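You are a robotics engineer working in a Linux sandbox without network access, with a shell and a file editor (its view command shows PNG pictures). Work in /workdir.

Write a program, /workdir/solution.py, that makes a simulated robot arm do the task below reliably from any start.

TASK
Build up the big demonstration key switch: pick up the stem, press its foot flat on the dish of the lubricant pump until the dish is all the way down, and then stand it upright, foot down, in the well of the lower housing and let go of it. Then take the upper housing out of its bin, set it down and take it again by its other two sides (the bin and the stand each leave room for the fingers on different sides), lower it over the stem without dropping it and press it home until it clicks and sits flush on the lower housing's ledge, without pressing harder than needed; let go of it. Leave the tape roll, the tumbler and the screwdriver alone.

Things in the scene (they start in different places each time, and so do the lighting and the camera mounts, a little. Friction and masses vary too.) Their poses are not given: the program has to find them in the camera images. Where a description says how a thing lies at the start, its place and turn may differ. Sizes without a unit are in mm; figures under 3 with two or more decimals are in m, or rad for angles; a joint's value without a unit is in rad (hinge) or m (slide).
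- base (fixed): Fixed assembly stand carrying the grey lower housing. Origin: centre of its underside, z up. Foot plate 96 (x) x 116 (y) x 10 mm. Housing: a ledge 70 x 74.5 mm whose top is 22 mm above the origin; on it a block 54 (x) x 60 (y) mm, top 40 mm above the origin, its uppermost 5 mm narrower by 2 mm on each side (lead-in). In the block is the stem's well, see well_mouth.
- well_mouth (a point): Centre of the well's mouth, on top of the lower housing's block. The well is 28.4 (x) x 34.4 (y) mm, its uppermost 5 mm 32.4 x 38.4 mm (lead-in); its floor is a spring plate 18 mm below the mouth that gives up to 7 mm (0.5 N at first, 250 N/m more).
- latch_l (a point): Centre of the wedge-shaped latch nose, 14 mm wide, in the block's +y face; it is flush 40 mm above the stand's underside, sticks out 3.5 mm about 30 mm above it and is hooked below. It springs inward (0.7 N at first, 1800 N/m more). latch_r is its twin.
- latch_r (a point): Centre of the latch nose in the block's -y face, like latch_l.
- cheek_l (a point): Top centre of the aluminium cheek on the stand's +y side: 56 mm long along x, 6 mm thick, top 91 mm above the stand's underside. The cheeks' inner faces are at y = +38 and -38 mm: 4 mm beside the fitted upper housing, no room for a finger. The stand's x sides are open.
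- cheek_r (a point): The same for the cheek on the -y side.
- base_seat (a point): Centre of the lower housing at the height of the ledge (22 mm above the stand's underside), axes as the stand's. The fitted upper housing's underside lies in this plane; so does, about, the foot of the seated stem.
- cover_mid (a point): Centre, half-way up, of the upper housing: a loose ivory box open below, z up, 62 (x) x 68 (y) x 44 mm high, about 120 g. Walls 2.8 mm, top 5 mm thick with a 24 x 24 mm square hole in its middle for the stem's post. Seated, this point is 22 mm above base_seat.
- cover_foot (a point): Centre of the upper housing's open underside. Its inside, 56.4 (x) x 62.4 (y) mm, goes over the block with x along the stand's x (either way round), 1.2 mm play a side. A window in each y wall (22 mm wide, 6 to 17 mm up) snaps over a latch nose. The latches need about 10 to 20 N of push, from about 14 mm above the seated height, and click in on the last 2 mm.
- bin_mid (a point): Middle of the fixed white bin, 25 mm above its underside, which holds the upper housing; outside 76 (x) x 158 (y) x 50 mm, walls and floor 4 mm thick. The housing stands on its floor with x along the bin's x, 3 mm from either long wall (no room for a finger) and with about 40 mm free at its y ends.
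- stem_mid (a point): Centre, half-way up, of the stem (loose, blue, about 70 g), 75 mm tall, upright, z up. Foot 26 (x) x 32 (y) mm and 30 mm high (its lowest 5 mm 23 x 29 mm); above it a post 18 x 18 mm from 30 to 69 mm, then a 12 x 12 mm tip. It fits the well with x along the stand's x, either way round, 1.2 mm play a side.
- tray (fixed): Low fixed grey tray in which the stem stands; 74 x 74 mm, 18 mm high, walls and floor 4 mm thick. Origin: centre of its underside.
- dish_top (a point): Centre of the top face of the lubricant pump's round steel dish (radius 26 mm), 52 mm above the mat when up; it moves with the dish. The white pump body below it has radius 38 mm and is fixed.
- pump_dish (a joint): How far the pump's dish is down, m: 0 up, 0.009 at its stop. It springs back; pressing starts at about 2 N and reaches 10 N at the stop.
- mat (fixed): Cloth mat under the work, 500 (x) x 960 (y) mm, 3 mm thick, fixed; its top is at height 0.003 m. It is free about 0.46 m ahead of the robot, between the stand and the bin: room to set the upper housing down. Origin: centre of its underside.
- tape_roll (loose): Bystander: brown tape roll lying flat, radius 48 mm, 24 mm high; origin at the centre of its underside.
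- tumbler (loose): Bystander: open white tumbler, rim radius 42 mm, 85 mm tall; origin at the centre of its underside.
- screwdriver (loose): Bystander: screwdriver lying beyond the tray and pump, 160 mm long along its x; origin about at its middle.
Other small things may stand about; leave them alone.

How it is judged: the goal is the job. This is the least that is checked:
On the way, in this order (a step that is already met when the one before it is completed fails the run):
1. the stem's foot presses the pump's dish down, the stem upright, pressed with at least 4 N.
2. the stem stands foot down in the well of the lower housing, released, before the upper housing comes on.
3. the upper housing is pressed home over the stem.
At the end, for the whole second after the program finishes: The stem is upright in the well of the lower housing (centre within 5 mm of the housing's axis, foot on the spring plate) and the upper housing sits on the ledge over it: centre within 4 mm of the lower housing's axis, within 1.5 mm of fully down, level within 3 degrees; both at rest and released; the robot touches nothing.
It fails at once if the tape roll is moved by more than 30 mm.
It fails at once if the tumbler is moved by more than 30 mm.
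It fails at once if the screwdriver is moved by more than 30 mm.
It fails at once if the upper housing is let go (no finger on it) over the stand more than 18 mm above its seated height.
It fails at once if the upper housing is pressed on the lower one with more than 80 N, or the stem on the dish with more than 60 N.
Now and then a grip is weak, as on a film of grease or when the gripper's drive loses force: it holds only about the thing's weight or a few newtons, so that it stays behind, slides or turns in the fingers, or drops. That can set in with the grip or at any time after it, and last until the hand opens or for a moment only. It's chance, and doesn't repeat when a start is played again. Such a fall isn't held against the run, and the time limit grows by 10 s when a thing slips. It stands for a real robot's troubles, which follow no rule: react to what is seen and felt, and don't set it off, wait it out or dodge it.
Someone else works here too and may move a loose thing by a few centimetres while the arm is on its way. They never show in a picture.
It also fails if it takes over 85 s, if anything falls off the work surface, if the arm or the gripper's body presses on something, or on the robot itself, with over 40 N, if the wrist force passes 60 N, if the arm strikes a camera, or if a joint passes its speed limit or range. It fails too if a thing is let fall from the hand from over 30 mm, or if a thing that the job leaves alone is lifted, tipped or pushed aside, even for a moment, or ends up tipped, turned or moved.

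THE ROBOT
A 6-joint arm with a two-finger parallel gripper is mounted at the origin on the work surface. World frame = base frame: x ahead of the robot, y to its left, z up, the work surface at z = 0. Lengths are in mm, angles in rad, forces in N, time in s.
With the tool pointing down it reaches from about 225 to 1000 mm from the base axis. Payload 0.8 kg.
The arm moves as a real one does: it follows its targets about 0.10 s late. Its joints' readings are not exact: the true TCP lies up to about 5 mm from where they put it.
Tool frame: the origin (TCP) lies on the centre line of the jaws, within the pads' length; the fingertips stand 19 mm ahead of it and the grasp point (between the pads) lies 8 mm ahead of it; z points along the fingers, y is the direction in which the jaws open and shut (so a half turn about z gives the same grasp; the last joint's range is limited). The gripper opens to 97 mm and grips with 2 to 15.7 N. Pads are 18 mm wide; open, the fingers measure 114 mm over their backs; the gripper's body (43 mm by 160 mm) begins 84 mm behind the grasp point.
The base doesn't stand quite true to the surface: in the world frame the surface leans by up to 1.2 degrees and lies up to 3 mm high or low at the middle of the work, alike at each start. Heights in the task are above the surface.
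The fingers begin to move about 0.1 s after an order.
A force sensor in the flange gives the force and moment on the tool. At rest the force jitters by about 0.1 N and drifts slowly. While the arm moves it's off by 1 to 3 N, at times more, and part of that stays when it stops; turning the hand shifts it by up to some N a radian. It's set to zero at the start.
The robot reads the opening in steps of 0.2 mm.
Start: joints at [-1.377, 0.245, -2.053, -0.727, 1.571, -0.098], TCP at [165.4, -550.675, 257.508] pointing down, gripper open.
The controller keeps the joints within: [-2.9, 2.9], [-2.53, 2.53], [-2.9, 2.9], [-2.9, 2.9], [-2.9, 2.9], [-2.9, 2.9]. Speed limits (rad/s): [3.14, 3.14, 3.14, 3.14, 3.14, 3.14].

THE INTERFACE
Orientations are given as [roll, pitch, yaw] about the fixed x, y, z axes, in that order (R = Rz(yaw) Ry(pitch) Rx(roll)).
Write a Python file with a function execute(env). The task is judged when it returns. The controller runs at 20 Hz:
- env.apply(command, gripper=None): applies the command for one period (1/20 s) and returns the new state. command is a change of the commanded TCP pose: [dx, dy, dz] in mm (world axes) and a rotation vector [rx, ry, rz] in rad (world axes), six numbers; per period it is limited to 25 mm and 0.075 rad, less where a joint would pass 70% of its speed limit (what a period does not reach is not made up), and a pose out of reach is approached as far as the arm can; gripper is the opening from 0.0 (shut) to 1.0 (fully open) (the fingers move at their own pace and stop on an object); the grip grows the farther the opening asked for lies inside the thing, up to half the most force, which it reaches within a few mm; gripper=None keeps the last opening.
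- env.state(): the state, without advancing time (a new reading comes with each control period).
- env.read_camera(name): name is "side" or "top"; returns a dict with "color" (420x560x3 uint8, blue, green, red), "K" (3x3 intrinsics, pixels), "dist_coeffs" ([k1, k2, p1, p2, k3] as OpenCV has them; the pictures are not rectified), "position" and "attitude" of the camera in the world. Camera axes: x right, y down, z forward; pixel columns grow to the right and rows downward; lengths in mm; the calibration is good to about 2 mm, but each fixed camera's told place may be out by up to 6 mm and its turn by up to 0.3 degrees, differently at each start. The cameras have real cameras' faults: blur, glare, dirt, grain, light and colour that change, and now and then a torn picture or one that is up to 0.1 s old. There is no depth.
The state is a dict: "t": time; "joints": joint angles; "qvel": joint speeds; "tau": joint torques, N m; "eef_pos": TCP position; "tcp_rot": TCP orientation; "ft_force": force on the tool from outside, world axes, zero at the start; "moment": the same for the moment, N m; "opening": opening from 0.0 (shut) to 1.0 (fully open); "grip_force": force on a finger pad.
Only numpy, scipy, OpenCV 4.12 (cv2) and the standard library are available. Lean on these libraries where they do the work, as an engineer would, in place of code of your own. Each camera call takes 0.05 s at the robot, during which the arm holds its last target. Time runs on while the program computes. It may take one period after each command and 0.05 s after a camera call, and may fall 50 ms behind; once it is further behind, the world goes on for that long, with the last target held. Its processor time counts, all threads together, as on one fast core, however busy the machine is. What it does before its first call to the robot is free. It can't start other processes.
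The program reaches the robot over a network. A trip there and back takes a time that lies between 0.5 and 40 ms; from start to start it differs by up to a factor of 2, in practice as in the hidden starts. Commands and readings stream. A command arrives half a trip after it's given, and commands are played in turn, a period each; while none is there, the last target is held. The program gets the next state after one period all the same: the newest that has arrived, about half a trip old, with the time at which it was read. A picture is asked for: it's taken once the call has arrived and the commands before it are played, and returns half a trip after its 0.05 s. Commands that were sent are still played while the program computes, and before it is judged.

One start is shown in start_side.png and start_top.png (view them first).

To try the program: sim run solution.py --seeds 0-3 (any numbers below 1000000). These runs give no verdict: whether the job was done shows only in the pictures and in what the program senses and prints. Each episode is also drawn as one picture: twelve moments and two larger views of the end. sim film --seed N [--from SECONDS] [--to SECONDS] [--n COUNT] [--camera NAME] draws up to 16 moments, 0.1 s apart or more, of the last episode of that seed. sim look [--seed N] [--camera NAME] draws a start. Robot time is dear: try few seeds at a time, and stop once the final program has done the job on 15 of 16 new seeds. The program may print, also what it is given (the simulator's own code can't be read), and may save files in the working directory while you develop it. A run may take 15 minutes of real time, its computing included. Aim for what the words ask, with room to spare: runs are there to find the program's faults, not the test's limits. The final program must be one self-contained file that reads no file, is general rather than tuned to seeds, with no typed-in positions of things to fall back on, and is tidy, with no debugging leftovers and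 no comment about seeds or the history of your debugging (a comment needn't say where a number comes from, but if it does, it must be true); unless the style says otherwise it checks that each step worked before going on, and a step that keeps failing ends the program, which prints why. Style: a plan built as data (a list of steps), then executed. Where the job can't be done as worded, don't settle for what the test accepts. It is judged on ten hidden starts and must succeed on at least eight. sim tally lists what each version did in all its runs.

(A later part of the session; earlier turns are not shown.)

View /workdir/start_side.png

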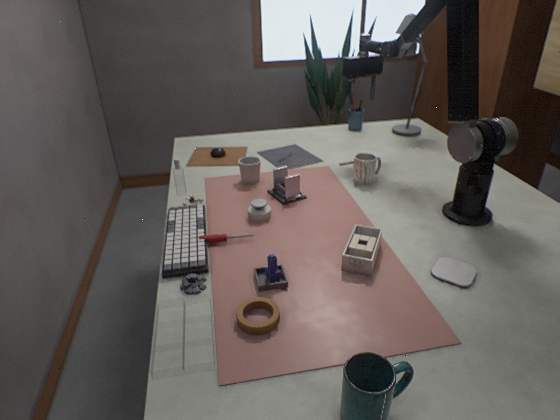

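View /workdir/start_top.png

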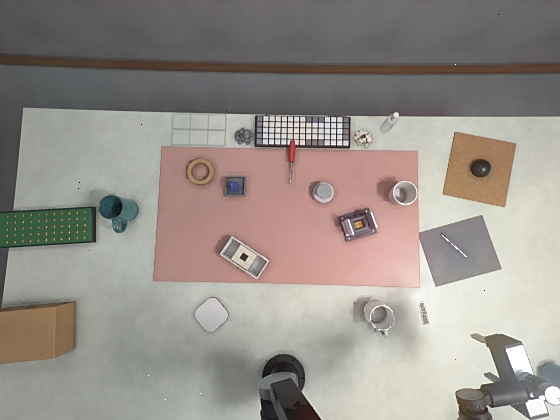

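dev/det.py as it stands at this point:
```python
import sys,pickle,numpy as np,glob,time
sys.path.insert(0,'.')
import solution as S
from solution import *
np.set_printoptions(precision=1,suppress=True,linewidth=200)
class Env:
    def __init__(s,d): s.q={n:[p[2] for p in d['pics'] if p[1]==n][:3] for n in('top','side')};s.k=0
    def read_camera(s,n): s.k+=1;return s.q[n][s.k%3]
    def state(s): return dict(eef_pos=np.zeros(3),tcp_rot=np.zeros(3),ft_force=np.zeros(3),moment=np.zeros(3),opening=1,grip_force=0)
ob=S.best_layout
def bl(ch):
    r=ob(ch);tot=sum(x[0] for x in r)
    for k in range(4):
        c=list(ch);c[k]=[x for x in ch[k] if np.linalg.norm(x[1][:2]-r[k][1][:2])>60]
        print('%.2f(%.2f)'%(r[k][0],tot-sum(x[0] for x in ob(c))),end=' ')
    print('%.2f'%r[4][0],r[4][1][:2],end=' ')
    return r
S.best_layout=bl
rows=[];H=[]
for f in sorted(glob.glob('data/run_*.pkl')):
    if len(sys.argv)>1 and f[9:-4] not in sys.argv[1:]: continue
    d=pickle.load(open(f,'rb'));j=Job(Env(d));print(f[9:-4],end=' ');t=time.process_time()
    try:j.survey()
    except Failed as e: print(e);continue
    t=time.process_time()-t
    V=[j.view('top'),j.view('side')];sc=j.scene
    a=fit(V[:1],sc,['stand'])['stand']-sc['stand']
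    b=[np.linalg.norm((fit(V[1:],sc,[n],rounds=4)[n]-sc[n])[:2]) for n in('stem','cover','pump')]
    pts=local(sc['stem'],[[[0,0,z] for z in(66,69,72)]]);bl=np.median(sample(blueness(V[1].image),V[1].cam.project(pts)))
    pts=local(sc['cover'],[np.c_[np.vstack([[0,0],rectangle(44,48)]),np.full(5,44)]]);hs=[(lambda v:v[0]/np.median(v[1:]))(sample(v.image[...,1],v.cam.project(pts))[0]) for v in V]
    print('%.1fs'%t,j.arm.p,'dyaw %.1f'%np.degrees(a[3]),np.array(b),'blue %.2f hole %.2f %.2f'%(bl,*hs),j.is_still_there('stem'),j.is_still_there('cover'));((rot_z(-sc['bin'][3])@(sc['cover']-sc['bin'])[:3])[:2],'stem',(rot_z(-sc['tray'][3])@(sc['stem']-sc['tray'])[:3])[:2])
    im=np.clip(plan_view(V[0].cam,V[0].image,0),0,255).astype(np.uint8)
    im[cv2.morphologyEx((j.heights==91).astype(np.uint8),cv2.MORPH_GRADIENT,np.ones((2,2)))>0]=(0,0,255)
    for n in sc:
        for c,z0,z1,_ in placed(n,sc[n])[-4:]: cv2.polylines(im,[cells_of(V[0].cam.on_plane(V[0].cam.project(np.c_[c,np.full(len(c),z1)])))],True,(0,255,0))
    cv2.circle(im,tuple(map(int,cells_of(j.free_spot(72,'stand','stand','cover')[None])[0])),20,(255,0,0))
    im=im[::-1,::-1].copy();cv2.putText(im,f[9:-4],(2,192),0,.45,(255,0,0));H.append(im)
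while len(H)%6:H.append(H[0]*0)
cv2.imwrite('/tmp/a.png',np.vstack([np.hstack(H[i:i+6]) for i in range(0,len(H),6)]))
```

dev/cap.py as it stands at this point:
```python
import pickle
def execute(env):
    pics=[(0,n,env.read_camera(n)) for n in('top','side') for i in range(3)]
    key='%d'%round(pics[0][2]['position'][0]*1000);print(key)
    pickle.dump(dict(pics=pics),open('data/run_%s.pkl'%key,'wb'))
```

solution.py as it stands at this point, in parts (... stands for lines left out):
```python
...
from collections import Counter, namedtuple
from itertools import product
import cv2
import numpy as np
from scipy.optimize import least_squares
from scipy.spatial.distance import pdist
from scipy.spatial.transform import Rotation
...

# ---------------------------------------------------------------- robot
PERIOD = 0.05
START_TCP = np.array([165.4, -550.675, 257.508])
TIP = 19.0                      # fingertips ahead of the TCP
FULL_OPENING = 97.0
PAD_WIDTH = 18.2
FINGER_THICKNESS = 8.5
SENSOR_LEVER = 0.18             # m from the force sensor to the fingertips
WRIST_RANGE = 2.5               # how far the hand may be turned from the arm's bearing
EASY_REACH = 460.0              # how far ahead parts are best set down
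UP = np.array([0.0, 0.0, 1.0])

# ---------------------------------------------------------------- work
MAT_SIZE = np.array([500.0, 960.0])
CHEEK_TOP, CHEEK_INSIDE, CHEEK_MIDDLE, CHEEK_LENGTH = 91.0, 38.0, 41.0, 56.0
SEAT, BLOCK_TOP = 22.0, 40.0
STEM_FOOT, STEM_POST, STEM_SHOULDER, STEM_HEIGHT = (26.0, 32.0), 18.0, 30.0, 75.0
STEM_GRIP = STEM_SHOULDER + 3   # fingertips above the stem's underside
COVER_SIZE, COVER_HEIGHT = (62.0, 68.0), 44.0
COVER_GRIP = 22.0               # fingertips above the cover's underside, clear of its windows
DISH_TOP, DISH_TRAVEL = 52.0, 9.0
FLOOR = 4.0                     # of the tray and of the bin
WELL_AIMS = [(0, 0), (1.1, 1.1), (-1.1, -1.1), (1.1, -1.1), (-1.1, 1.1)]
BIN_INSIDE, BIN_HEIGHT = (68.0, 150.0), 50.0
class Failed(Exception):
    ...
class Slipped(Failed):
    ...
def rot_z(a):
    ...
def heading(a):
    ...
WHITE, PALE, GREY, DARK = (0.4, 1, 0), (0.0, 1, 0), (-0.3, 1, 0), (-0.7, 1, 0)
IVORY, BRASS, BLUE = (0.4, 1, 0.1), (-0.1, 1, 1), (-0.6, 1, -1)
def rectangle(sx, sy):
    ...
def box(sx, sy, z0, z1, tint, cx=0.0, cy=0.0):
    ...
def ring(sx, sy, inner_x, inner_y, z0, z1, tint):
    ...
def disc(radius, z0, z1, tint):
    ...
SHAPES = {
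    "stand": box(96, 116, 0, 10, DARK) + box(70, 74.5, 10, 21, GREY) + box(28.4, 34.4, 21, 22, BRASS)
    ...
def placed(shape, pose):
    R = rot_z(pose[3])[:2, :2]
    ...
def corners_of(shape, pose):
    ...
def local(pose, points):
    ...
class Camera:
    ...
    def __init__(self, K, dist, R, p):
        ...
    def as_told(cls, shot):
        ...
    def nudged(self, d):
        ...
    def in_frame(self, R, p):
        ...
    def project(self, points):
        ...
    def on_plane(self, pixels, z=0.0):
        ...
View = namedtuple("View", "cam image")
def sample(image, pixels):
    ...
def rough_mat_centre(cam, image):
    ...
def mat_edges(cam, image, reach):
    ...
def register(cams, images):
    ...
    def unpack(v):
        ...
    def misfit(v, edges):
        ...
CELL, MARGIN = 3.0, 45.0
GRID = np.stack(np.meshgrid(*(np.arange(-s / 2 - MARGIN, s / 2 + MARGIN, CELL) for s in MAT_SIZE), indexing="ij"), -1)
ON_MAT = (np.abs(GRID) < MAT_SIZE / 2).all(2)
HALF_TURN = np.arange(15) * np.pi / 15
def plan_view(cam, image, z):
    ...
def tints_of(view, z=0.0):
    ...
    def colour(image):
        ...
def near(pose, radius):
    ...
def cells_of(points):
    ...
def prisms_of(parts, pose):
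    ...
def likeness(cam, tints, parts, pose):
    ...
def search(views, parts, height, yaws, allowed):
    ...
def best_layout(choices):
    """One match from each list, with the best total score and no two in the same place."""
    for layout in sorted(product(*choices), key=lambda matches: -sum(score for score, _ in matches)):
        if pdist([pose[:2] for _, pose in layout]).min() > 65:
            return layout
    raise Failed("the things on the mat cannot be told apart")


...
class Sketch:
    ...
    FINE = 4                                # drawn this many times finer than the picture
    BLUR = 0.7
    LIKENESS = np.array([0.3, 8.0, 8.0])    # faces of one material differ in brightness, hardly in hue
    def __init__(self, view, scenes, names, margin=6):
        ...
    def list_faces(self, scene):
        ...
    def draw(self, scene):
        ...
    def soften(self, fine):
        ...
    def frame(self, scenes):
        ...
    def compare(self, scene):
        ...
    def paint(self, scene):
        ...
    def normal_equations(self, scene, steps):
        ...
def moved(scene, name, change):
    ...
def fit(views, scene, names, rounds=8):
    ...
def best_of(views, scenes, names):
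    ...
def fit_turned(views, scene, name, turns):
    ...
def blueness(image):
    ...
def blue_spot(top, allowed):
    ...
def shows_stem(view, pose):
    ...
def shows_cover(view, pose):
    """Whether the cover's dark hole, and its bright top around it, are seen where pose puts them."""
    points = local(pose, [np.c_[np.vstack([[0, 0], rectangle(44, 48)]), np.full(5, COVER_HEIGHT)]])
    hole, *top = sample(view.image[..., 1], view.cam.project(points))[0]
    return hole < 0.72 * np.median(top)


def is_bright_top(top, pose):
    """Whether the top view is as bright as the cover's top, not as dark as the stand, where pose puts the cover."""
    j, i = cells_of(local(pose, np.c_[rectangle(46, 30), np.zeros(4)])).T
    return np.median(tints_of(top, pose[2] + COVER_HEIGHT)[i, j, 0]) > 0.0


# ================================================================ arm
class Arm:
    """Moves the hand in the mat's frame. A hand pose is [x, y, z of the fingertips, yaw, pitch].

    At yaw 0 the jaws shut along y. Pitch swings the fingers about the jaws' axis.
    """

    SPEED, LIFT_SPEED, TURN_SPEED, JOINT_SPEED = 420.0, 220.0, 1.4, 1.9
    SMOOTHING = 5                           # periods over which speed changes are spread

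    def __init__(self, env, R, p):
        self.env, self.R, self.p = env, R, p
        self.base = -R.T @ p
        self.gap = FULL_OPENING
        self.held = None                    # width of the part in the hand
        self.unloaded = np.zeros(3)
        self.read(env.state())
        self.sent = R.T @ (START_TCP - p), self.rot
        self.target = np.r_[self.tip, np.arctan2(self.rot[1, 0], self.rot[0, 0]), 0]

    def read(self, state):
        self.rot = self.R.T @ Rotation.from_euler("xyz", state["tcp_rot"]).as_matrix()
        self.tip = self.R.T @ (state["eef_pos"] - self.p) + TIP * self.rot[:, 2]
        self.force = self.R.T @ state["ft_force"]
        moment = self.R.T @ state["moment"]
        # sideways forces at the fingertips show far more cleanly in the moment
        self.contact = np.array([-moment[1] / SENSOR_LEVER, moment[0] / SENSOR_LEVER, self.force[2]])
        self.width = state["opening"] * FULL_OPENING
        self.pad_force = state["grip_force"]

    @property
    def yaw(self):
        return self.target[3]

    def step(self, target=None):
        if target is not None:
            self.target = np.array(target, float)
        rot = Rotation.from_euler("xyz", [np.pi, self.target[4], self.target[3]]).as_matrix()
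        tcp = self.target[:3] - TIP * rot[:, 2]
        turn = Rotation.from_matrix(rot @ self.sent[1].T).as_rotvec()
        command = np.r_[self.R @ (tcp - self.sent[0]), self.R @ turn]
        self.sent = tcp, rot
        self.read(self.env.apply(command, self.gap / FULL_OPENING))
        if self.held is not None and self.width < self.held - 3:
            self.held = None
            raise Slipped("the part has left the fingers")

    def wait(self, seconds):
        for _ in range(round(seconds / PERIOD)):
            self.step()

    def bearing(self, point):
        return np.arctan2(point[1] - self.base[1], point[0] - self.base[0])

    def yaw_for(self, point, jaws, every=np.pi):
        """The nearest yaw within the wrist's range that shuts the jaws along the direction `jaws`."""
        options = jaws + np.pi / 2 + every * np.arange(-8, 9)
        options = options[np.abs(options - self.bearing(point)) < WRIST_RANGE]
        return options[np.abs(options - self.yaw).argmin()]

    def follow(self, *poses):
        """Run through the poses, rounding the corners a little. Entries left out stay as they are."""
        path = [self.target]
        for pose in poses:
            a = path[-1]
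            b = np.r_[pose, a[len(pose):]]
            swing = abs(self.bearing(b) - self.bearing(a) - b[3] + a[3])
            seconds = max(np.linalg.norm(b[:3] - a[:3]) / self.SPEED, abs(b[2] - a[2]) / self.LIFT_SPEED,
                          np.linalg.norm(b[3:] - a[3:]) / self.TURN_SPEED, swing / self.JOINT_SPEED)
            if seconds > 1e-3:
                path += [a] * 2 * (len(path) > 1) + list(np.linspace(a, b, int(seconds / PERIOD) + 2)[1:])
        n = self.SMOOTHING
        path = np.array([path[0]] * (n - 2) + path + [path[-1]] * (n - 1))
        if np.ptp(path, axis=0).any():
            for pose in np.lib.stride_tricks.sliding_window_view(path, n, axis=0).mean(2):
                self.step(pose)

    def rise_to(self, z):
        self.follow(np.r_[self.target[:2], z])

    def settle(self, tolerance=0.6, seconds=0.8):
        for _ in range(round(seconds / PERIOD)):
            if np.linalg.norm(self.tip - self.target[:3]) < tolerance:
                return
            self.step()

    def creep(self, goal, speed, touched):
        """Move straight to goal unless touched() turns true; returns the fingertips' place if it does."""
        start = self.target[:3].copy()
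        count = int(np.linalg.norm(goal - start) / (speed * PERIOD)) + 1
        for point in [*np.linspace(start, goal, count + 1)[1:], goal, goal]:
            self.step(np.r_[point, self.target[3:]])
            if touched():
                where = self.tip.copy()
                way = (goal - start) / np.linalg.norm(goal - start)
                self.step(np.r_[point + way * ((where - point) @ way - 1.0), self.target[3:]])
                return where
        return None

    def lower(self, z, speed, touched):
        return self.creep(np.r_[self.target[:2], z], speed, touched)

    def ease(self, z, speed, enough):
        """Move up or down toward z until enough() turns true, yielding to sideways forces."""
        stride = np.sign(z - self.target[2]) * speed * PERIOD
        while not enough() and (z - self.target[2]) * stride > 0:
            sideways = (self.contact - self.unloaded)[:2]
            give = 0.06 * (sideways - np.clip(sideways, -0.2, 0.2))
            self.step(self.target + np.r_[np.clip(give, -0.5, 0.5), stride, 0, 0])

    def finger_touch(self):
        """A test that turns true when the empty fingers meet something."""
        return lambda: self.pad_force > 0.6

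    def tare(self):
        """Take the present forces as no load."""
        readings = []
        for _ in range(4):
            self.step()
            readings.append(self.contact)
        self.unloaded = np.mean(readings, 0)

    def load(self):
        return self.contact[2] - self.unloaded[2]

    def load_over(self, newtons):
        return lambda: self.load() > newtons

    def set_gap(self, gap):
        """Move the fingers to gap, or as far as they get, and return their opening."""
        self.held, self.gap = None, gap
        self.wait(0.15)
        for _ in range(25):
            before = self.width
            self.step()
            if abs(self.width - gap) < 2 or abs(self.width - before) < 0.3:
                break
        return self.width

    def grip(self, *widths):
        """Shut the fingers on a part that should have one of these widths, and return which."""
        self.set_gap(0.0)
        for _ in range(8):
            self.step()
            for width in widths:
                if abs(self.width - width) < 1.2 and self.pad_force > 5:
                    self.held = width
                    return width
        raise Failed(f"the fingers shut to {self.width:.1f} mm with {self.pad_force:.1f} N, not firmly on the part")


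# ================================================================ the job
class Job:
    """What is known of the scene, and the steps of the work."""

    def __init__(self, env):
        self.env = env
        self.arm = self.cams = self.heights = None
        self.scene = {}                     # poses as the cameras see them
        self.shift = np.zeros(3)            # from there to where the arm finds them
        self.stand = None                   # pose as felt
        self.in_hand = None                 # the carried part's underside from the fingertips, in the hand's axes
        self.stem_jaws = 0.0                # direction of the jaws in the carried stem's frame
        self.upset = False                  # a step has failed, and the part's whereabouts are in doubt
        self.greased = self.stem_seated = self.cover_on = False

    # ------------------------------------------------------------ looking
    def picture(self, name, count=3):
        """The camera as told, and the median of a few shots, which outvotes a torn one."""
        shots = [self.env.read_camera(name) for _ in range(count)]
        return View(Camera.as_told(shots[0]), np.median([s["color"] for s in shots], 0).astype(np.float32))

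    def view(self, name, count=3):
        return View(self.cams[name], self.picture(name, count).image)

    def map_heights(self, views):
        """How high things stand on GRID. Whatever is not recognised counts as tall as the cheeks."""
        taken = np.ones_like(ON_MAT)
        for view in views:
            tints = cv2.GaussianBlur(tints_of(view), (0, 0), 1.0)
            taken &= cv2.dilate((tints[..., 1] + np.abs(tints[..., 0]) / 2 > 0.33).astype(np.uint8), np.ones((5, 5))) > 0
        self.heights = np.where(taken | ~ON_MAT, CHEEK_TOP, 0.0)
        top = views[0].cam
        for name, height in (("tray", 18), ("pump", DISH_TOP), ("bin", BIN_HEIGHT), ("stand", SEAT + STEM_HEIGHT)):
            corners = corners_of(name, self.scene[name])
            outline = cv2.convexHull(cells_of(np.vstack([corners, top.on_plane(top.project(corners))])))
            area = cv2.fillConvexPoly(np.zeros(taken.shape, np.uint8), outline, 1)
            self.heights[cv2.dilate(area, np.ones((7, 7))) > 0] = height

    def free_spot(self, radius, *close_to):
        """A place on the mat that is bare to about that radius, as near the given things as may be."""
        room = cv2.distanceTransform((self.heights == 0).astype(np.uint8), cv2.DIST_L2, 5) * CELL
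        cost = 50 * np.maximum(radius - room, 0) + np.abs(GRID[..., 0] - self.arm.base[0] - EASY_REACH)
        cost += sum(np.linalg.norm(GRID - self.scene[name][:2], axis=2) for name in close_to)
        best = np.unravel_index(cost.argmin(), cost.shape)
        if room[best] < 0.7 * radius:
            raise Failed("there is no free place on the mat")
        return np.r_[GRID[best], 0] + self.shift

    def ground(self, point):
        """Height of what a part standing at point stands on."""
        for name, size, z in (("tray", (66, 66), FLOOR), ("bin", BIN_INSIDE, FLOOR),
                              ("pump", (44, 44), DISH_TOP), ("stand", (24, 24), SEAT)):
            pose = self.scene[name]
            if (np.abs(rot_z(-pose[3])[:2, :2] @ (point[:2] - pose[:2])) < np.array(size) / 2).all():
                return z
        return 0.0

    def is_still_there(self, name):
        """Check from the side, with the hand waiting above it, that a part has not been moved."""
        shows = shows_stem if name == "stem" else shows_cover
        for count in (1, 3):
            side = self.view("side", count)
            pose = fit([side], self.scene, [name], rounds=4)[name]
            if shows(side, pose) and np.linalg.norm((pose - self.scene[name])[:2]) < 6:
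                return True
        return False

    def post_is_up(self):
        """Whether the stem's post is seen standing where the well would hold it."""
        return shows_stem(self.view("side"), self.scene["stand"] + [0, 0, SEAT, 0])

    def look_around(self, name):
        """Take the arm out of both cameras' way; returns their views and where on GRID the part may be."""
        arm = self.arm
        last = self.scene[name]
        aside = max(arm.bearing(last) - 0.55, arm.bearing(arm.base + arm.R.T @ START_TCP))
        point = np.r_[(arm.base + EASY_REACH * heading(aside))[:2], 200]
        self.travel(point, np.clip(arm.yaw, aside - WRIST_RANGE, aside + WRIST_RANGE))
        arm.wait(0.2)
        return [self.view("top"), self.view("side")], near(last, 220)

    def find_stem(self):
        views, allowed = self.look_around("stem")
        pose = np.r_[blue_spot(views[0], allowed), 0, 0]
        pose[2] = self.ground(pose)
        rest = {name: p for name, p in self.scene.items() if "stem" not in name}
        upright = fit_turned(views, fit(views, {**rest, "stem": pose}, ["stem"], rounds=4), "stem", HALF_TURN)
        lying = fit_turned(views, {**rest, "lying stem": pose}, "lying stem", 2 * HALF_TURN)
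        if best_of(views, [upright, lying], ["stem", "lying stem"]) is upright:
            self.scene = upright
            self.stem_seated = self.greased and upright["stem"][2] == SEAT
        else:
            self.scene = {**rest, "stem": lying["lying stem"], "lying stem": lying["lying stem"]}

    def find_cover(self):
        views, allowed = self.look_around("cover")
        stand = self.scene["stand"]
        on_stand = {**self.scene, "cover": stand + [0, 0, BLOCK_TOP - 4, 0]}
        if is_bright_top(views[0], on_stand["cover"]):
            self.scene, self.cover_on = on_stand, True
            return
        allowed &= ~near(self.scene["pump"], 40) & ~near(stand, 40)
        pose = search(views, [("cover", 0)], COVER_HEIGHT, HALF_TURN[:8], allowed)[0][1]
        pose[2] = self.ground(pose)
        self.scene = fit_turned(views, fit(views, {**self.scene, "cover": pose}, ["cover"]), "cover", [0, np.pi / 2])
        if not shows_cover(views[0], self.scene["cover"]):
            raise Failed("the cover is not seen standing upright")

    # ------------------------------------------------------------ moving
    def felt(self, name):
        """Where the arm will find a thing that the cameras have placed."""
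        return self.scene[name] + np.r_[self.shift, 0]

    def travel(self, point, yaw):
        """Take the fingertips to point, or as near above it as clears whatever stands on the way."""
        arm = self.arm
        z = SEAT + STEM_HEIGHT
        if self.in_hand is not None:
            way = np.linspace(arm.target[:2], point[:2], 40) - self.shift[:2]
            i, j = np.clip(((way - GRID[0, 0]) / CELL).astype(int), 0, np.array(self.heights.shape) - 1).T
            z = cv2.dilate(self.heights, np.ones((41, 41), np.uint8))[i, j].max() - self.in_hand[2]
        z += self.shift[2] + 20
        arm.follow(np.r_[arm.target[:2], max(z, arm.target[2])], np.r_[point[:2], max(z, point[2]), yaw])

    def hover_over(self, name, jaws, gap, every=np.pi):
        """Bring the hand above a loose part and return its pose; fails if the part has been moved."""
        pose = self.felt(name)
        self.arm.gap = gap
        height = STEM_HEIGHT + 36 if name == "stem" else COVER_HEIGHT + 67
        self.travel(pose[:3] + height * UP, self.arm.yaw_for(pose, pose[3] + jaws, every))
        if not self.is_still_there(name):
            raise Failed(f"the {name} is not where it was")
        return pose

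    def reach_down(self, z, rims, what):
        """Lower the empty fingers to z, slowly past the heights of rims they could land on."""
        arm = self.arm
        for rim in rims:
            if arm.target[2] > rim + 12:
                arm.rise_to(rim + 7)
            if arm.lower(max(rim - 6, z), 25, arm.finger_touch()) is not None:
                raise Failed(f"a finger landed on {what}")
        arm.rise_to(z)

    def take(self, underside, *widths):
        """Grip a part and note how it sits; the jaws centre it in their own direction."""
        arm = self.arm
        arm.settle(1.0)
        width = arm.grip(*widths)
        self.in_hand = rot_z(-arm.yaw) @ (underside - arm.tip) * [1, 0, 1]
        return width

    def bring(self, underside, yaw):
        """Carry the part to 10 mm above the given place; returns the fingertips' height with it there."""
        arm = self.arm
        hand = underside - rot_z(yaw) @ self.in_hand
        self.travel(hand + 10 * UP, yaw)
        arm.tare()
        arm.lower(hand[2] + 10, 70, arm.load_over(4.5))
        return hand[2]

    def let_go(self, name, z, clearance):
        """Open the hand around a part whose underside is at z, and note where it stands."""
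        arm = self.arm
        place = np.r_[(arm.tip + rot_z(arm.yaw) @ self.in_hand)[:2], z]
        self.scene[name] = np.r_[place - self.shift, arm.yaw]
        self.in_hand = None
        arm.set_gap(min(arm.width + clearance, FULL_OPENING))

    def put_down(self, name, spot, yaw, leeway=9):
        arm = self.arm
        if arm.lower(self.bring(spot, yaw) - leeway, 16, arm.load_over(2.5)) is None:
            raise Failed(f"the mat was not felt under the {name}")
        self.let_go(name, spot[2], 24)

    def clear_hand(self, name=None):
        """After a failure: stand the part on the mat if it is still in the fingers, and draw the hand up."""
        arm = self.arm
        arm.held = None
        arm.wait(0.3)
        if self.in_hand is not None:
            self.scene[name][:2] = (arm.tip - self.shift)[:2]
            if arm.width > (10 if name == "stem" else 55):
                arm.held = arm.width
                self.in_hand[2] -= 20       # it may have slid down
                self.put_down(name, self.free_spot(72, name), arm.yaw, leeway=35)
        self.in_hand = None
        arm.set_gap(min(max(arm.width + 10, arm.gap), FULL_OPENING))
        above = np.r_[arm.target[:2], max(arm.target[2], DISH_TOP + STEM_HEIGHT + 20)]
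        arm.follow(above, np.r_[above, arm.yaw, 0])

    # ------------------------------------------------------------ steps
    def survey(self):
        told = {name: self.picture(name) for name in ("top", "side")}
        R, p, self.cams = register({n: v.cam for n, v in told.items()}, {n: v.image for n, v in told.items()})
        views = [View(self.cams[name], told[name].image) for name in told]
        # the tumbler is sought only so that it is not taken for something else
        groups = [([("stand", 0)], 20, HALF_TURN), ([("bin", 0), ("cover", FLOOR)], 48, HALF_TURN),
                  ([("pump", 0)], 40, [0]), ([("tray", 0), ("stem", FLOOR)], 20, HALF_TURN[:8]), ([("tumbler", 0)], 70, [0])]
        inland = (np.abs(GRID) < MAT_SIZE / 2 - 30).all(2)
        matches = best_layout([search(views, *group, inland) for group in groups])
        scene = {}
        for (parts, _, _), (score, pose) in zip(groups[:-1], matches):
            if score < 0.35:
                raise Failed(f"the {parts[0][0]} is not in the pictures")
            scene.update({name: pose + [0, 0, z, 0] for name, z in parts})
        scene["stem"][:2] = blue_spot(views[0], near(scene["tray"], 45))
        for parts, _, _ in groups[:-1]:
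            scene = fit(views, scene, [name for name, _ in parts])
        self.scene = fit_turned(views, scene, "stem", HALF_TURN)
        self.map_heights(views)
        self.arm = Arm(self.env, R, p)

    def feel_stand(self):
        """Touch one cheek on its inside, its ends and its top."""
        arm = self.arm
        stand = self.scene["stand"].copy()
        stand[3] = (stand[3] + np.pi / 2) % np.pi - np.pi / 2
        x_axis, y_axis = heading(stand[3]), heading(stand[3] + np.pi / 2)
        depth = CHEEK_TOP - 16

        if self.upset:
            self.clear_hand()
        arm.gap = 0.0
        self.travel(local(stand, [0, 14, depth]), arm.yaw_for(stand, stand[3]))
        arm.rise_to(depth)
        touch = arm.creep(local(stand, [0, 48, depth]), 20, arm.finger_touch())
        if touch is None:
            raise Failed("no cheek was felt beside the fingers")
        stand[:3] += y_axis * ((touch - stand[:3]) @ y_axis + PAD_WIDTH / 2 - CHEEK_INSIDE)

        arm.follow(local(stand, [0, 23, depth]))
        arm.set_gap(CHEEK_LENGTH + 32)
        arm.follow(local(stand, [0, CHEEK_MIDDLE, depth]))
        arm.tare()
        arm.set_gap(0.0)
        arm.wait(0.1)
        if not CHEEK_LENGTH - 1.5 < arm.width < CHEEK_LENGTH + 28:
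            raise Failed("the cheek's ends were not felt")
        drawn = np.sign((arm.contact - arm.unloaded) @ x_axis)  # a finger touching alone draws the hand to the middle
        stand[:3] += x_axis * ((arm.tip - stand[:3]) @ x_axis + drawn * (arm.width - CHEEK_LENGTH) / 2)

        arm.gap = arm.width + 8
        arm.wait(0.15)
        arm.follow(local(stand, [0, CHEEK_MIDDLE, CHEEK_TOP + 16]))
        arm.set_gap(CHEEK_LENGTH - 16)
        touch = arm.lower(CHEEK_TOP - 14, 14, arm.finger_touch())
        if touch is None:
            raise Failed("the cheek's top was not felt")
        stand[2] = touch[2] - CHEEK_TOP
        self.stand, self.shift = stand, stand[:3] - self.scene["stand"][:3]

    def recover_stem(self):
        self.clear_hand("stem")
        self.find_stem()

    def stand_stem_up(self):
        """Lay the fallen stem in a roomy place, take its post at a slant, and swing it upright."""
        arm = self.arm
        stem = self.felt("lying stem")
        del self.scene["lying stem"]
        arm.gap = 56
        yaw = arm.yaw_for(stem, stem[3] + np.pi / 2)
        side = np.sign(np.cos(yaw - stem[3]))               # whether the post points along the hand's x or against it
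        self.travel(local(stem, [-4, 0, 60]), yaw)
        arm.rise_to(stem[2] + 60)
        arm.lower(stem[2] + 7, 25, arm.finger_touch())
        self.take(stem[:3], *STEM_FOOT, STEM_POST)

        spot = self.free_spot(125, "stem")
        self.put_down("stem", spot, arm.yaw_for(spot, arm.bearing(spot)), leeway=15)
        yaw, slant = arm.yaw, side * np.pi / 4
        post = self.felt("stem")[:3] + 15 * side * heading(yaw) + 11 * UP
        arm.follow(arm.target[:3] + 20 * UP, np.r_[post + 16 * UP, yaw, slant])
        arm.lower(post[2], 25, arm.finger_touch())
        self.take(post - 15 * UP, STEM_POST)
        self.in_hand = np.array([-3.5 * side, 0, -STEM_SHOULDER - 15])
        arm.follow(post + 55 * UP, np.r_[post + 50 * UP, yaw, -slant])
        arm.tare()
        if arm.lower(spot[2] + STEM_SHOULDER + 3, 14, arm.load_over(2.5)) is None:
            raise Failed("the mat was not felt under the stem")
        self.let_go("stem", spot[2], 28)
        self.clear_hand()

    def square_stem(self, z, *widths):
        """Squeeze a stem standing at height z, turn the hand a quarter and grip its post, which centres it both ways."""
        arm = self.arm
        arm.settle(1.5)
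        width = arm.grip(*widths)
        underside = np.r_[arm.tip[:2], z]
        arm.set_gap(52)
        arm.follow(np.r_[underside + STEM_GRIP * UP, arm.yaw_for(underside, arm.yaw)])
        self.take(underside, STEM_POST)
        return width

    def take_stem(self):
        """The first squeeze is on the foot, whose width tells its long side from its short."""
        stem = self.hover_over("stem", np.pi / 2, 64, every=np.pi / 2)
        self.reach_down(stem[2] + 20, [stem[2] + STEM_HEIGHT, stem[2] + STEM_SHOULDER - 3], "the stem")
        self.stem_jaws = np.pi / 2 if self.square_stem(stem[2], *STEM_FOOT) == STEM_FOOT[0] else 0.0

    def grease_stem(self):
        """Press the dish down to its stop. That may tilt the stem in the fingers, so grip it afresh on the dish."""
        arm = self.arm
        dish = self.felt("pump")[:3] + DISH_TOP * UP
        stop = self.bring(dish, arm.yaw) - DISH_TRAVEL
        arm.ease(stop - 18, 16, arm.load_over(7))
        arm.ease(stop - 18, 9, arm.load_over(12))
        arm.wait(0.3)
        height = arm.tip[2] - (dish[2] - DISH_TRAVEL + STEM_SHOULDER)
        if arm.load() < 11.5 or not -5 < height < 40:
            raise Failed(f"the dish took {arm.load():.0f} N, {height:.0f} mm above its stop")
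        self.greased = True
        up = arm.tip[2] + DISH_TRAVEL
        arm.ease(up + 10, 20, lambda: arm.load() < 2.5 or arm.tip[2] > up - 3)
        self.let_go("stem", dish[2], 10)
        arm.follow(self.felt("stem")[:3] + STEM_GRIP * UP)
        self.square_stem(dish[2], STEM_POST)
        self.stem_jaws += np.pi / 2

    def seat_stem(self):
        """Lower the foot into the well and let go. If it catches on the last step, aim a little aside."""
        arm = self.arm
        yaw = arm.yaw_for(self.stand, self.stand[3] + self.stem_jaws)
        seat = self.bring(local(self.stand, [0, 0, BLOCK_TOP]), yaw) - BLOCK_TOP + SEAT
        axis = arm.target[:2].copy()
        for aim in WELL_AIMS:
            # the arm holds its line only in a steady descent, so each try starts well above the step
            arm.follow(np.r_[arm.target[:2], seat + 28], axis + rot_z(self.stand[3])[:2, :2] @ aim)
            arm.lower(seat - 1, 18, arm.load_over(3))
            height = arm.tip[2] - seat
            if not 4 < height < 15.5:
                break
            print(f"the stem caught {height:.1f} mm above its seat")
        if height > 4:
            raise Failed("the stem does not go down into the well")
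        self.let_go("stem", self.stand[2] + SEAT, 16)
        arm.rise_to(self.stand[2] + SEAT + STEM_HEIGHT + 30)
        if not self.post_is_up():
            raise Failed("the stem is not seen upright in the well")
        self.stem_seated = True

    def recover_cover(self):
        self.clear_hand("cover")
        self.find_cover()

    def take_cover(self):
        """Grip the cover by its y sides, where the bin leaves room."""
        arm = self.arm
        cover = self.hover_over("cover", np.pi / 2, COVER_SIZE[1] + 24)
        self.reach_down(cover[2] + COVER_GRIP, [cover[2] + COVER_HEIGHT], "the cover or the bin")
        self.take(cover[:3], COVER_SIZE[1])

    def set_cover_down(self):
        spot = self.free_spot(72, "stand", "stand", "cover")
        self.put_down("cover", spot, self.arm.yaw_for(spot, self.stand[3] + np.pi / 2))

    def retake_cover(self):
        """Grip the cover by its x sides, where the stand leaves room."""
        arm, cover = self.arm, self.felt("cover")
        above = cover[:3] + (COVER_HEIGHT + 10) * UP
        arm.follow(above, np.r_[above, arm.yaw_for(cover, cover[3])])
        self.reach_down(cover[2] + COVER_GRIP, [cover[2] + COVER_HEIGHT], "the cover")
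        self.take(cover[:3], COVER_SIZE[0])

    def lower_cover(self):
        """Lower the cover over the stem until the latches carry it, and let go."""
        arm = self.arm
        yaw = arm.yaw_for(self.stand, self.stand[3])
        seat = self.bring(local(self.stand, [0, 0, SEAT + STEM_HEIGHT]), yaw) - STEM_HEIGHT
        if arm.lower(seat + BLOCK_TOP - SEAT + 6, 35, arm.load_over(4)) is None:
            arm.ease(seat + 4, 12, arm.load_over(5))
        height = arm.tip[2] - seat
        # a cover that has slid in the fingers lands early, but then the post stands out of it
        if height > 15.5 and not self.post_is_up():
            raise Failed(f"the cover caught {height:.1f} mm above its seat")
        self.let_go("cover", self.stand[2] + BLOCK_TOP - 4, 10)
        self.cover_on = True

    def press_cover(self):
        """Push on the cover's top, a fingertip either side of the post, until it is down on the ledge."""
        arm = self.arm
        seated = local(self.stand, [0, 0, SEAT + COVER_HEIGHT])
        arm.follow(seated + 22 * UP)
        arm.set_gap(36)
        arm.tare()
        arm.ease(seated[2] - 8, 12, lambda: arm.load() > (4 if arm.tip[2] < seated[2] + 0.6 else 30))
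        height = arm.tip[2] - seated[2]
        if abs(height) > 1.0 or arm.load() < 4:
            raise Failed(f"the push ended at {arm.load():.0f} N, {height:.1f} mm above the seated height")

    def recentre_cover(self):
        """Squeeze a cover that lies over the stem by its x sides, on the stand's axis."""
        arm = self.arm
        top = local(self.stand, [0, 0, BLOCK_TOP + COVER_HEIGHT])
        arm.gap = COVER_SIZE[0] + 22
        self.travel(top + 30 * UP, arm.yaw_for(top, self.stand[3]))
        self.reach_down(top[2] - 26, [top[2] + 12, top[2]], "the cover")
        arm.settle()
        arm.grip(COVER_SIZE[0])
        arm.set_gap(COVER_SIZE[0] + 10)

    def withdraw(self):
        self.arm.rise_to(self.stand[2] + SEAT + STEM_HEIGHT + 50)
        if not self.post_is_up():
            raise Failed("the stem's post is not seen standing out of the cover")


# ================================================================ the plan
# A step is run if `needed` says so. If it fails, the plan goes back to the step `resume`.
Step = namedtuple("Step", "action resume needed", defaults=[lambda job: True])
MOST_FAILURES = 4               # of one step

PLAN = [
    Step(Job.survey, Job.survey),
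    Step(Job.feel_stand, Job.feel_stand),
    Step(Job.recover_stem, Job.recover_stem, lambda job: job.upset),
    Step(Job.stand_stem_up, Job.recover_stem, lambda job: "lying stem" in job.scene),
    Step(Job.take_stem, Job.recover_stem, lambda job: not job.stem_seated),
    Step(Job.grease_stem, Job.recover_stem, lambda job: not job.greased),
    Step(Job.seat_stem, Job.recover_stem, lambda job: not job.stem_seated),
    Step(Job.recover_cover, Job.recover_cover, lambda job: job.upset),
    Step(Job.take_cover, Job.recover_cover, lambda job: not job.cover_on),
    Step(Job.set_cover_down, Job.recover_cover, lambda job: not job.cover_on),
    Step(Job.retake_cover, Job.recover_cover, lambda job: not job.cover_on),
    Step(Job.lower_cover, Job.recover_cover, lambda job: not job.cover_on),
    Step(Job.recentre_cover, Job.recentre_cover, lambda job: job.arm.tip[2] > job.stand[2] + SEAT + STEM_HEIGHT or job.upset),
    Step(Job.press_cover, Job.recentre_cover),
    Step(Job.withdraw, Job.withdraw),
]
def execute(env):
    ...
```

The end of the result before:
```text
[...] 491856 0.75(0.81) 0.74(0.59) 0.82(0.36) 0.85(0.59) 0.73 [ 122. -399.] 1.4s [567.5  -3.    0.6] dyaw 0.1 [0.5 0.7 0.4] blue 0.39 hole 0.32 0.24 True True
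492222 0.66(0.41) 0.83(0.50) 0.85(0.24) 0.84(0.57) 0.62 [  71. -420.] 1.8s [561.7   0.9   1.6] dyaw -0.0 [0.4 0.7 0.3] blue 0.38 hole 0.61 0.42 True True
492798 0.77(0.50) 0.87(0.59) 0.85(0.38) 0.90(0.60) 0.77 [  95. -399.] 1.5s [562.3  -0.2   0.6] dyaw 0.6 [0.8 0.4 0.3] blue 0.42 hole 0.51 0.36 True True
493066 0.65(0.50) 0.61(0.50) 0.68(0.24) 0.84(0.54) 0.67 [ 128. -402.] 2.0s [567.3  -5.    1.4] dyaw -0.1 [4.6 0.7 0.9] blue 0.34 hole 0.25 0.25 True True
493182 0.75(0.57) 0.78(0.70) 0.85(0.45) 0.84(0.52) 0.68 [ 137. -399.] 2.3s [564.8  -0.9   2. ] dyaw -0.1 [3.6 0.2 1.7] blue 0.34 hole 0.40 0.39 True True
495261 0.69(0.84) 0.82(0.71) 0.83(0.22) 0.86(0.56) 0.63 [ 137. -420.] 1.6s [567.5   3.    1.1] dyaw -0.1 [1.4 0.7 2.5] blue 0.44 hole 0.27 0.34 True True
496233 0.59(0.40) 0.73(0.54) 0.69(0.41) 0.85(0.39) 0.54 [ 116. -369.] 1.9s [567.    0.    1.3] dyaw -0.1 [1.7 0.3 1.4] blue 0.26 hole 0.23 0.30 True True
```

```bash
cd /workdir && python3 - <<'E'
import re
s=open('solution.py').read()
s=s.replace('''        if pdist([pose[:2] for _, pose in layout]).min() > 65:''','''        if pdist([pose[:2] for _, pose in layout]).min() > 90:''')
old=s[s.index("        # the tumbler is sought only"):s.index("        scene[\"stem\"][:2] = blue_spot")]
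new='''        groups = [([("stand", 0)], 20, HALF_TURN), ([("bin", 0), ("cover", FLOOR)], 48, HALF_TURN),
                  ([("pump", 0)], 40, [0]), ([("tray", 0), ("stem", FLOOR)], 20, HALF_TURN[:8])]
        inland = (np.abs(GRID) < MAT_SIZE / 2 - 30).all(2)
        # the tumbler is sought only so that it is not taken for something else, and may go unfound
        tumblers = search(views, [("tumbler", 0)], 70, [0], ON_MAT) + [(0.45, np.full(4, np.inf))]
        matches = best_layout([search(views, *group, inland) for group in groups] + [tumblers])
        scene = {}
        for (parts, _, _), (score, pose) in zip(groups, matches):
            if score < 0.35:
                raise Failed(f"the {parts[0][0]} is not in the pictures")
            scene.update({name: pose + [0, 0, z, 0] for name, z in parts})
'''
s=s.replace(old,new).replace("for parts, _, _ in groups[:-1]:","for parts, _, _ in groups:")
open('solution.py','w').write(s)
E
cat > dev/still.py <<'E'
import sys,pickle,numpy as np,glob,time
sys.path.insert(0,'.')
from solution import *
import solution as S
np.set_printoptions(precision=2,suppress=True,linewidth=200)
class Env:
    def __init__(s,d): s.q={n:[p[2] for p in d['pics'] if p[1]==n][:3] for n in('top','side')};s.k=0
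    def read_camera(s,n): s.k+=1;return s.q[n][s.k%3]
    def state(s): return dict(eef_pos=np.zeros(3),tcp_rot=np.zeros(3),ft_force=np.zeros(3),moment=np.zeros(3),opening=1,grip_force=0)
out=[]
for f in sorted(glob.glob('data/run_*.pkl')):
    d=pickle.load(open(f,'rb'));j=Job(Env(d));j.survey()
    out.append((f[9:-4],j.scene,[j.view('top'),j.view('side')],j.view('side',1)))
    print(f[9:-4],'%.0f'%pdist([j.scene[n][:2] for n in('stand','bin','pump','tray')]).min(),(rot_z(-j.scene['bin'][3])@(j.scene['cover']-j.scene['bin'])[:3])[:2],end=' | ')
pickle.dump(out,open('/tmp/scenes.pkl','wb'))
E
OPENBLAS_NUM_THREADS=1 python3 dev/still.py
cat > dev/still2.py <<'E'
import sys,pickle,numpy as np
sys.path.insert(0,'.')
from solution import *
np.set_printoptions(precision=2,suppress=True,linewidth=200)
D=pickle.load(open('/tmp/scenes.pkl','rb'))
def ratios(view,pose):
    ring=np.array([[x,y] for x in(-21,0,21) for y in(-23,0,23)]);v=sample(view.image[...,1],view.cam.project(local(pose,[np.c_[ring,np.full(9,44)]])))[0]
    h=v[4];r=np.sort(np.delete(v,4));return h/r[0],h/r[1],h/np.median(r),r[0]/r[-1]
for dy in (0,8,12,16,22,30,36,42,-8,-12,-16,-22,-30,-36,-42):
    R=[]
    for k,sc,V,s1 in D:
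        s=moved(sc,'cover',np.r_[dy*heading(sc['bin'][3]+np.pi/2)*np.sign(np.cos(sc['bin'][3])),0]);p=fit([s1],s,['cover'],rounds=4)['cover']
        R.append((np.linalg.norm((p-s['cover'])[:2]),*ratios(s1,p)))
    R=np.array(R);ok=R[:,0]<6
    print(dy,ok.sum(),(R[ok,1:].max(0) if dy==0 else R[ok,1:].min(0)) if ok.any() else '',[(ok&(R[:,i]<.72)).sum() for i in(1,2,3)])
print(np.max([ratios(V[0],sc['cover']) for k,sc,V,s1 in D],0))
E
OPENBLAS_NUM_THREADS=1 python3 dev/still2.py
```

```text
450936 160 [0.93 2.35] | 454328 216 [-0.8  -0.82] | 455423 145 [0.72 2.77] | 455516 218 [0.22 2.97] | 455943 134 [0.03 0.33] | 457832 126 [-0.73  3.33] | 458199 216 [ 1.01 -3.97] | 458529 177 [-0.21  0.98] | 458901 172 [ 0.6  -0.41] | 459277 185 [-0.23  1.82] | 460012 207 [-0.02 -0.25] | 461413 122 [-0.77  1.34] | 461752 118 [-0.71 -0.  ] | 461809 192 [-0.01  3.03] | 464176 138 [ 0.26 -0.32] | 464331 179 [ 0.51 -3.56] | 464404 175 [ 0.93 -2.37] | 464749 136 [0.15 1.72] | 465262 188 [ 0.53 -0.16] | 465533 152 [-0.85 -4.26] | 465729 227 [-0.74 -1.56] | 465820 108 [-1.31 -0.49] | 466368 257 [-0.72  1.93] | 466414 173 [0.29 1.02] | 468128 206 [-0.29  1.34] | 469016 148 [ 0.31 -2.67] | 469020 154 [-0.04  1.02] | 469361 192 [ 0.81 -3.1 ] | 469456 148 [-0.14  0.62] | 471214 129 [-0.74  0.77] | 471302 181 [-0.4   1.84] | 471584 114 [-0.61 -0.1 ] | 472559 175 [ 0.42 -3.  ] | 473835 169 [0.54 2.92] | 474368 125 [ 0.08 -1.4 ] | 474779 185 [-0.73 -3.05] | 475018 186 [-0.11 -0.9 ] | 476708 239 [0.27 1.92] | 476764 182 [-0.58 -0.75] | 478859 131 [-0.12 -1.63] | 480082 144 [-0.63  2.13] | 481411 162 [ 0.69 -0.55] | 481898 147 [-0.41 -2.19] | 485451 151 [-0.45  0.84] | 486231 193 [-1.1 -0.5] | 487701 163 [-0.99  1.43] | 488691 211 [-0.3   2.32] | 490889 119 [0.   3.41] | 490904 156 [-0.73  2.78] | 491253 176 [-1.04  1.02] | 491368 171 [0.53 3.3 ] | 491574 203 [ 0.31 -1.52] | 491856 175 [0.54 3.64] | 492222 153 [-0.36 -0.24] | 492798 123 [-1.11 -0.52] | 493066 219 [-0.77 -0.02] | 493182 168 [ 0.85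 -3.6 ] | 495261 220 [-0.65  3.59] | 496233 128 [0.44 0.97] | 0 59 [0.58 0.58 0.57 0.99] [np.int64(59), np.int64(59), np.int64(59)]
8 10 [0.2  0.2  0.19 0.94] [np.int64(10), np.int64(10), np.int64(10)]
12 19 [0.33 0.33 0.32 0.73] [np.int64(18), np.int64(18), np.int64(18)]
16 33 [0.9  0.8  0.73 0.25] [np.int64(0), np.int64(0), np.int64(0)]
22 59 [2.18 1.2  1.09 0.14] [np.int64(0), np.int64(0), np.int64(0)]
30 9 [2.7  1.27 1.09 0.15] [np.int64(0), np.int64(0), np.int64(0)]
36 18 [0.88 0.84 0.7  0.24] [np.int64(0), np.int64(0), np.int64(1)]
42 17 [0.74 0.73 0.52 0.35] [np.int64(0), np.int64(0), np.int64(2)]
-8 30 [0.15 0.14 0.14 0.89] [np.int64(29), np.int64(30), np.int64(30)]
-12 45 [0.27 0.27 0.27 0.52] [np.int64(16), np.int64(17), np.int64(21)]
-16 57 [0.81 0.75 0.68 0.24] [np.int64(0), np.int64(0), np.int64(1)]
-22 59 [2.04 1.13 1.01 0.13] [np.int64(0), np.int64(0), np.int64(0)]
-30 14 [1.9  1.21 1.09 0.25] [np.int64(0), np.int64(0), np.int64(0)]
-36 26 [1.   0.89 0.72 0.28] [np.int64(0), np.int64(0), np.int64(0)]
-42 46 [0.93 0.68 0.55 0.3 ] [np.int64(0), np.int64(1), np.int64(4)]
[0.63 0.62 0.61 1.  ]
```

```bash
cd /workdir && python3 - <<'E'
s=open('solution.py').read()
def rep(a,b,n=1):
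    global s
    assert s.count(a)==n,(a,s.count(a))
    s=s.replace(a,b)
rep(".min() > 90:",".min() > 85:")
rep('''    points = local(pose, [np.c_[np.vstack([[0, 0], rectangle(44, 48)]), np.full(5, COVER_HEIGHT)]])
    hole, *top = sample(view.image[..., 1], view.cam.project(points))[0]
    return hole < 0.72 * np.median(top)
''','''    points = local(pose, [list(product((0, -21, 21), (0, -23, 23), [COVER_HEIGHT]))])
    hole, *top = sample(view.image[..., 1], view.cam.project(points))[0]
    return hole < 0.72 * min(top)
''')
rep('''        self.map_heights(views)
        self.arm''','''        if not shows_cover(views[0], self.scene["cover"]):
            raise Failed("the cover is not seen in the bin")
        self.map_heights(views)
        self.arm''')
rep('''SENSOR_LEVER = 0.18 ''','''FEEL_SHORTFALL = 0.35           # the stand is felt this much nearer than a carried part finds it
SENSOR_LEVER = 0.18 ''')
rep('''        stand[2] = touch[2] - CHEEK_TOP
''','''        stand[2] = touch[2] - CHEEK_TOP
        stand[:3] += FEEL_SHORTFALL * heading(arm.bearing(stand))
''')
rep("if arm.lower(max(rim - 6, z), 25, arm.finger_touch())","if arm.lower(max(rim - 6, z), 20, arm.finger_touch())")
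rep('''    def take_cover(self):
        """Grip the cover by its y sides, where the bin leaves room."""
        arm = self.arm
        cover = self.hover_over("cover", np.pi / 2, COVER_SIZE[1] + 24)
        self.reach_down(cover[2] + COVER_GRIP, [cover[2] + COVER_HEIGHT], "the cover or the bin")
        self.take(cover[:3], COVER_SIZE[1])
''','''    def free_cover(self):
        """Drag a cover that stands at the bin's end back to the middle, with the shut fingers in its hole."""
        arm = self.arm
        cover = self.hover_over("cover", np.pi / 2, 0.0)
        top = cover[2] + COVER_HEIGHT
        arm.rise_to(top + 10)
        arm.settle()
        arm.tare()
        arm.ease(top - 8, 12, arm.load_over(3))
        arm.creep(np.r_[self.felt("bin")[:2], arm.target[2]], 40, lambda: np.hypot(*(arm.contact - arm.unloaded)[:2]) > 10)
        self.recover_cover()
        if self.room_in_bin() < FINGER_ROOM:
            raise Failed("the cover stays at the bin's end")

    def take_cover(self):
        """Grip the cover by its y sides, where the bin leaves room."""
        gap = min(COVER_SIZE[1] + self.room_in_bin() - FINGER_THICKNESS, FULL_OPENING)
        cover = self.hover_over("cover", np.pi / 2, gap)
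        self.reach_down(cover[2] + COVER_GRIP, [cover[2] + BIN_HEIGHT - FLOOR], "the cover or the bin")
        self.take(cover[:3], *COVER_SIZE)
''')
rep('''FINGER_THICKNESS = 8.5
''','''FINGER_THICKNESS = 8.5
FINGER_ROOM = 20.0              # the least gap that a finger is sent into
''')
rep('''    def is_still_there(self, name):''','''    def room_in_bin(self):
        """The gap between the cover and the nearer end of the bin, if it is in there."""
        cover, bin_ = self.scene["cover"], self.scene["bin"]
        x, y, _ = np.abs(rot_z(-bin_[3]) @ (cover - bin_)[:3])
        inside = x < BIN_INSIDE[0] / 2 and y < BIN_INSIDE[1] / 2
        return (BIN_INSIDE[1] - COVER_SIZE[1]) / 2 - y if inside else np.inf

    def is_still_there(self, name):''')
rep('''        """Grip the cover by its x sides, where the stand leaves room."""
        arm, cover = self.arm, self.felt("cover")
        above = cover[:3] + (COVER_HEIGHT + 10) * UP
        arm.follow(above, np.r_[above, arm.yaw_for(cover, cover[3])])
        self.reach_down(cover[2] + COVER_GRIP, [cover[2] + COVER_HEIGHT], "the cover")
        self.take(cover[:3], COVER_SIZE[0])
''','''        """Grip the cover by its x sides, where the stand leaves room. After a fall they may be the other pair."""
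        arm = self.arm
        for _ in COVER_SIZE:
            cover = self.felt("cover")
            above = cover[:3] + (COVER_HEIGHT + 10) * UP
            arm.follow(above, np.r_[above, arm.yaw_for(cover, cover[3])])
            self.reach_down(cover[2] + COVER_GRIP, [cover[2] + COVER_HEIGHT], "the cover")
            if self.take(cover[:3], *COVER_SIZE) == COVER_SIZE[0]:
                return
            self.let_go("cover", cover[2], 24)
        raise Failed("the cover's x sides were not found")
''')
rep("self.greased = self.stem_seated = self.cover_on = False","self.greased = self.stem_seated = self.cover_on = self.cover_centred = False")
rep('''10)
        self.cover_on = True
''','''10)
        self.cover_on = self.cover_centred = True
''')
a=s.index("    def press_cover");b=s.index("    def recentre_cover");c=s.index("    def withdraw")
s=s[:a]+s[b:c]+s[a:b]+s[c:]
rep('''arm.load() < 4:
''','''arm.load() < 4:
            self.cover_centred = False
''')
rep("lambda job: job.arm.tip[2] > job.stand[2] + SEAT + STEM_HEIGHT or job.upset)","lambda job: not job.cover_centred)")
rep('''    Step(Job.take_cover,''','''    Step(Job.free_cover, Job.recover_cover, lambda job: job.room_in_bin() < FINGER_ROOM),
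    Step(Job.take_cover,''')
open('solution.py','w').write(s)
E
cat > dev/hov.py <<'E'
import sys,pickle,numpy as np,glob
sys.path.insert(0,'.')
from solution import *
D={k:sc for k,sc,_,_ in pickle.load(open('/tmp/scenes.pkl','rb'))}
for k,sc in D.items():
    d=pickle.load(open('data/run_%s.pkl'%k,'rb'))
    if not d.get('log') or 'cams' not in d: continue
    ts=[st['t'] for tag,st,_,_ in d['log'] if 'take_cover/hover' in tag]
    if not ts: continue
    for t,n,r in d['pics']:
        if n=='side' and ts[-1]<t<ts[-1]+.6:
            v=View(Camera(**d['cams'][n]),r['color'].astype(np.float32));p=fit([v],sc,['cover'],rounds=4)['cover']
            points = local(p, [list(product((0, -21, 21), (0, -23, 23), [COVER_HEIGHT]))])
            hole, *top = sample(v.image[..., 1], v.cam.project(points))[0]
            print(k,'%.1f %.2f %.2f'%(np.linalg.norm((p-sc['cover'])[:2]),hole/min(top),hole/np.median(top)))
E
OPENBLAS_NUM_THREADS=1 python3 dev/hov.py
```

```text
450936 0.3 0.28 0.28
454328 0.2 0.31 0.31
455423 0.7 0.19 0.18
461809 2.2 0.33 0.32
464176 1.2 0.36 0.36
464749 0.9 0.32 0.25
465262 0.3 0.37 0.32
465820 3.3 0.48 0.45
471584 3.8 0.33 0.33
473835 0.1 0.34 0.30
475018 0.1 0.32 0.31
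478859 2.9 0.19 0.17
485451 0.2 0.59 0.59
486231 0.3 0.35 0.34
491368 0.9 0.18 0.18
492222 0.5 0.48 0.46
```

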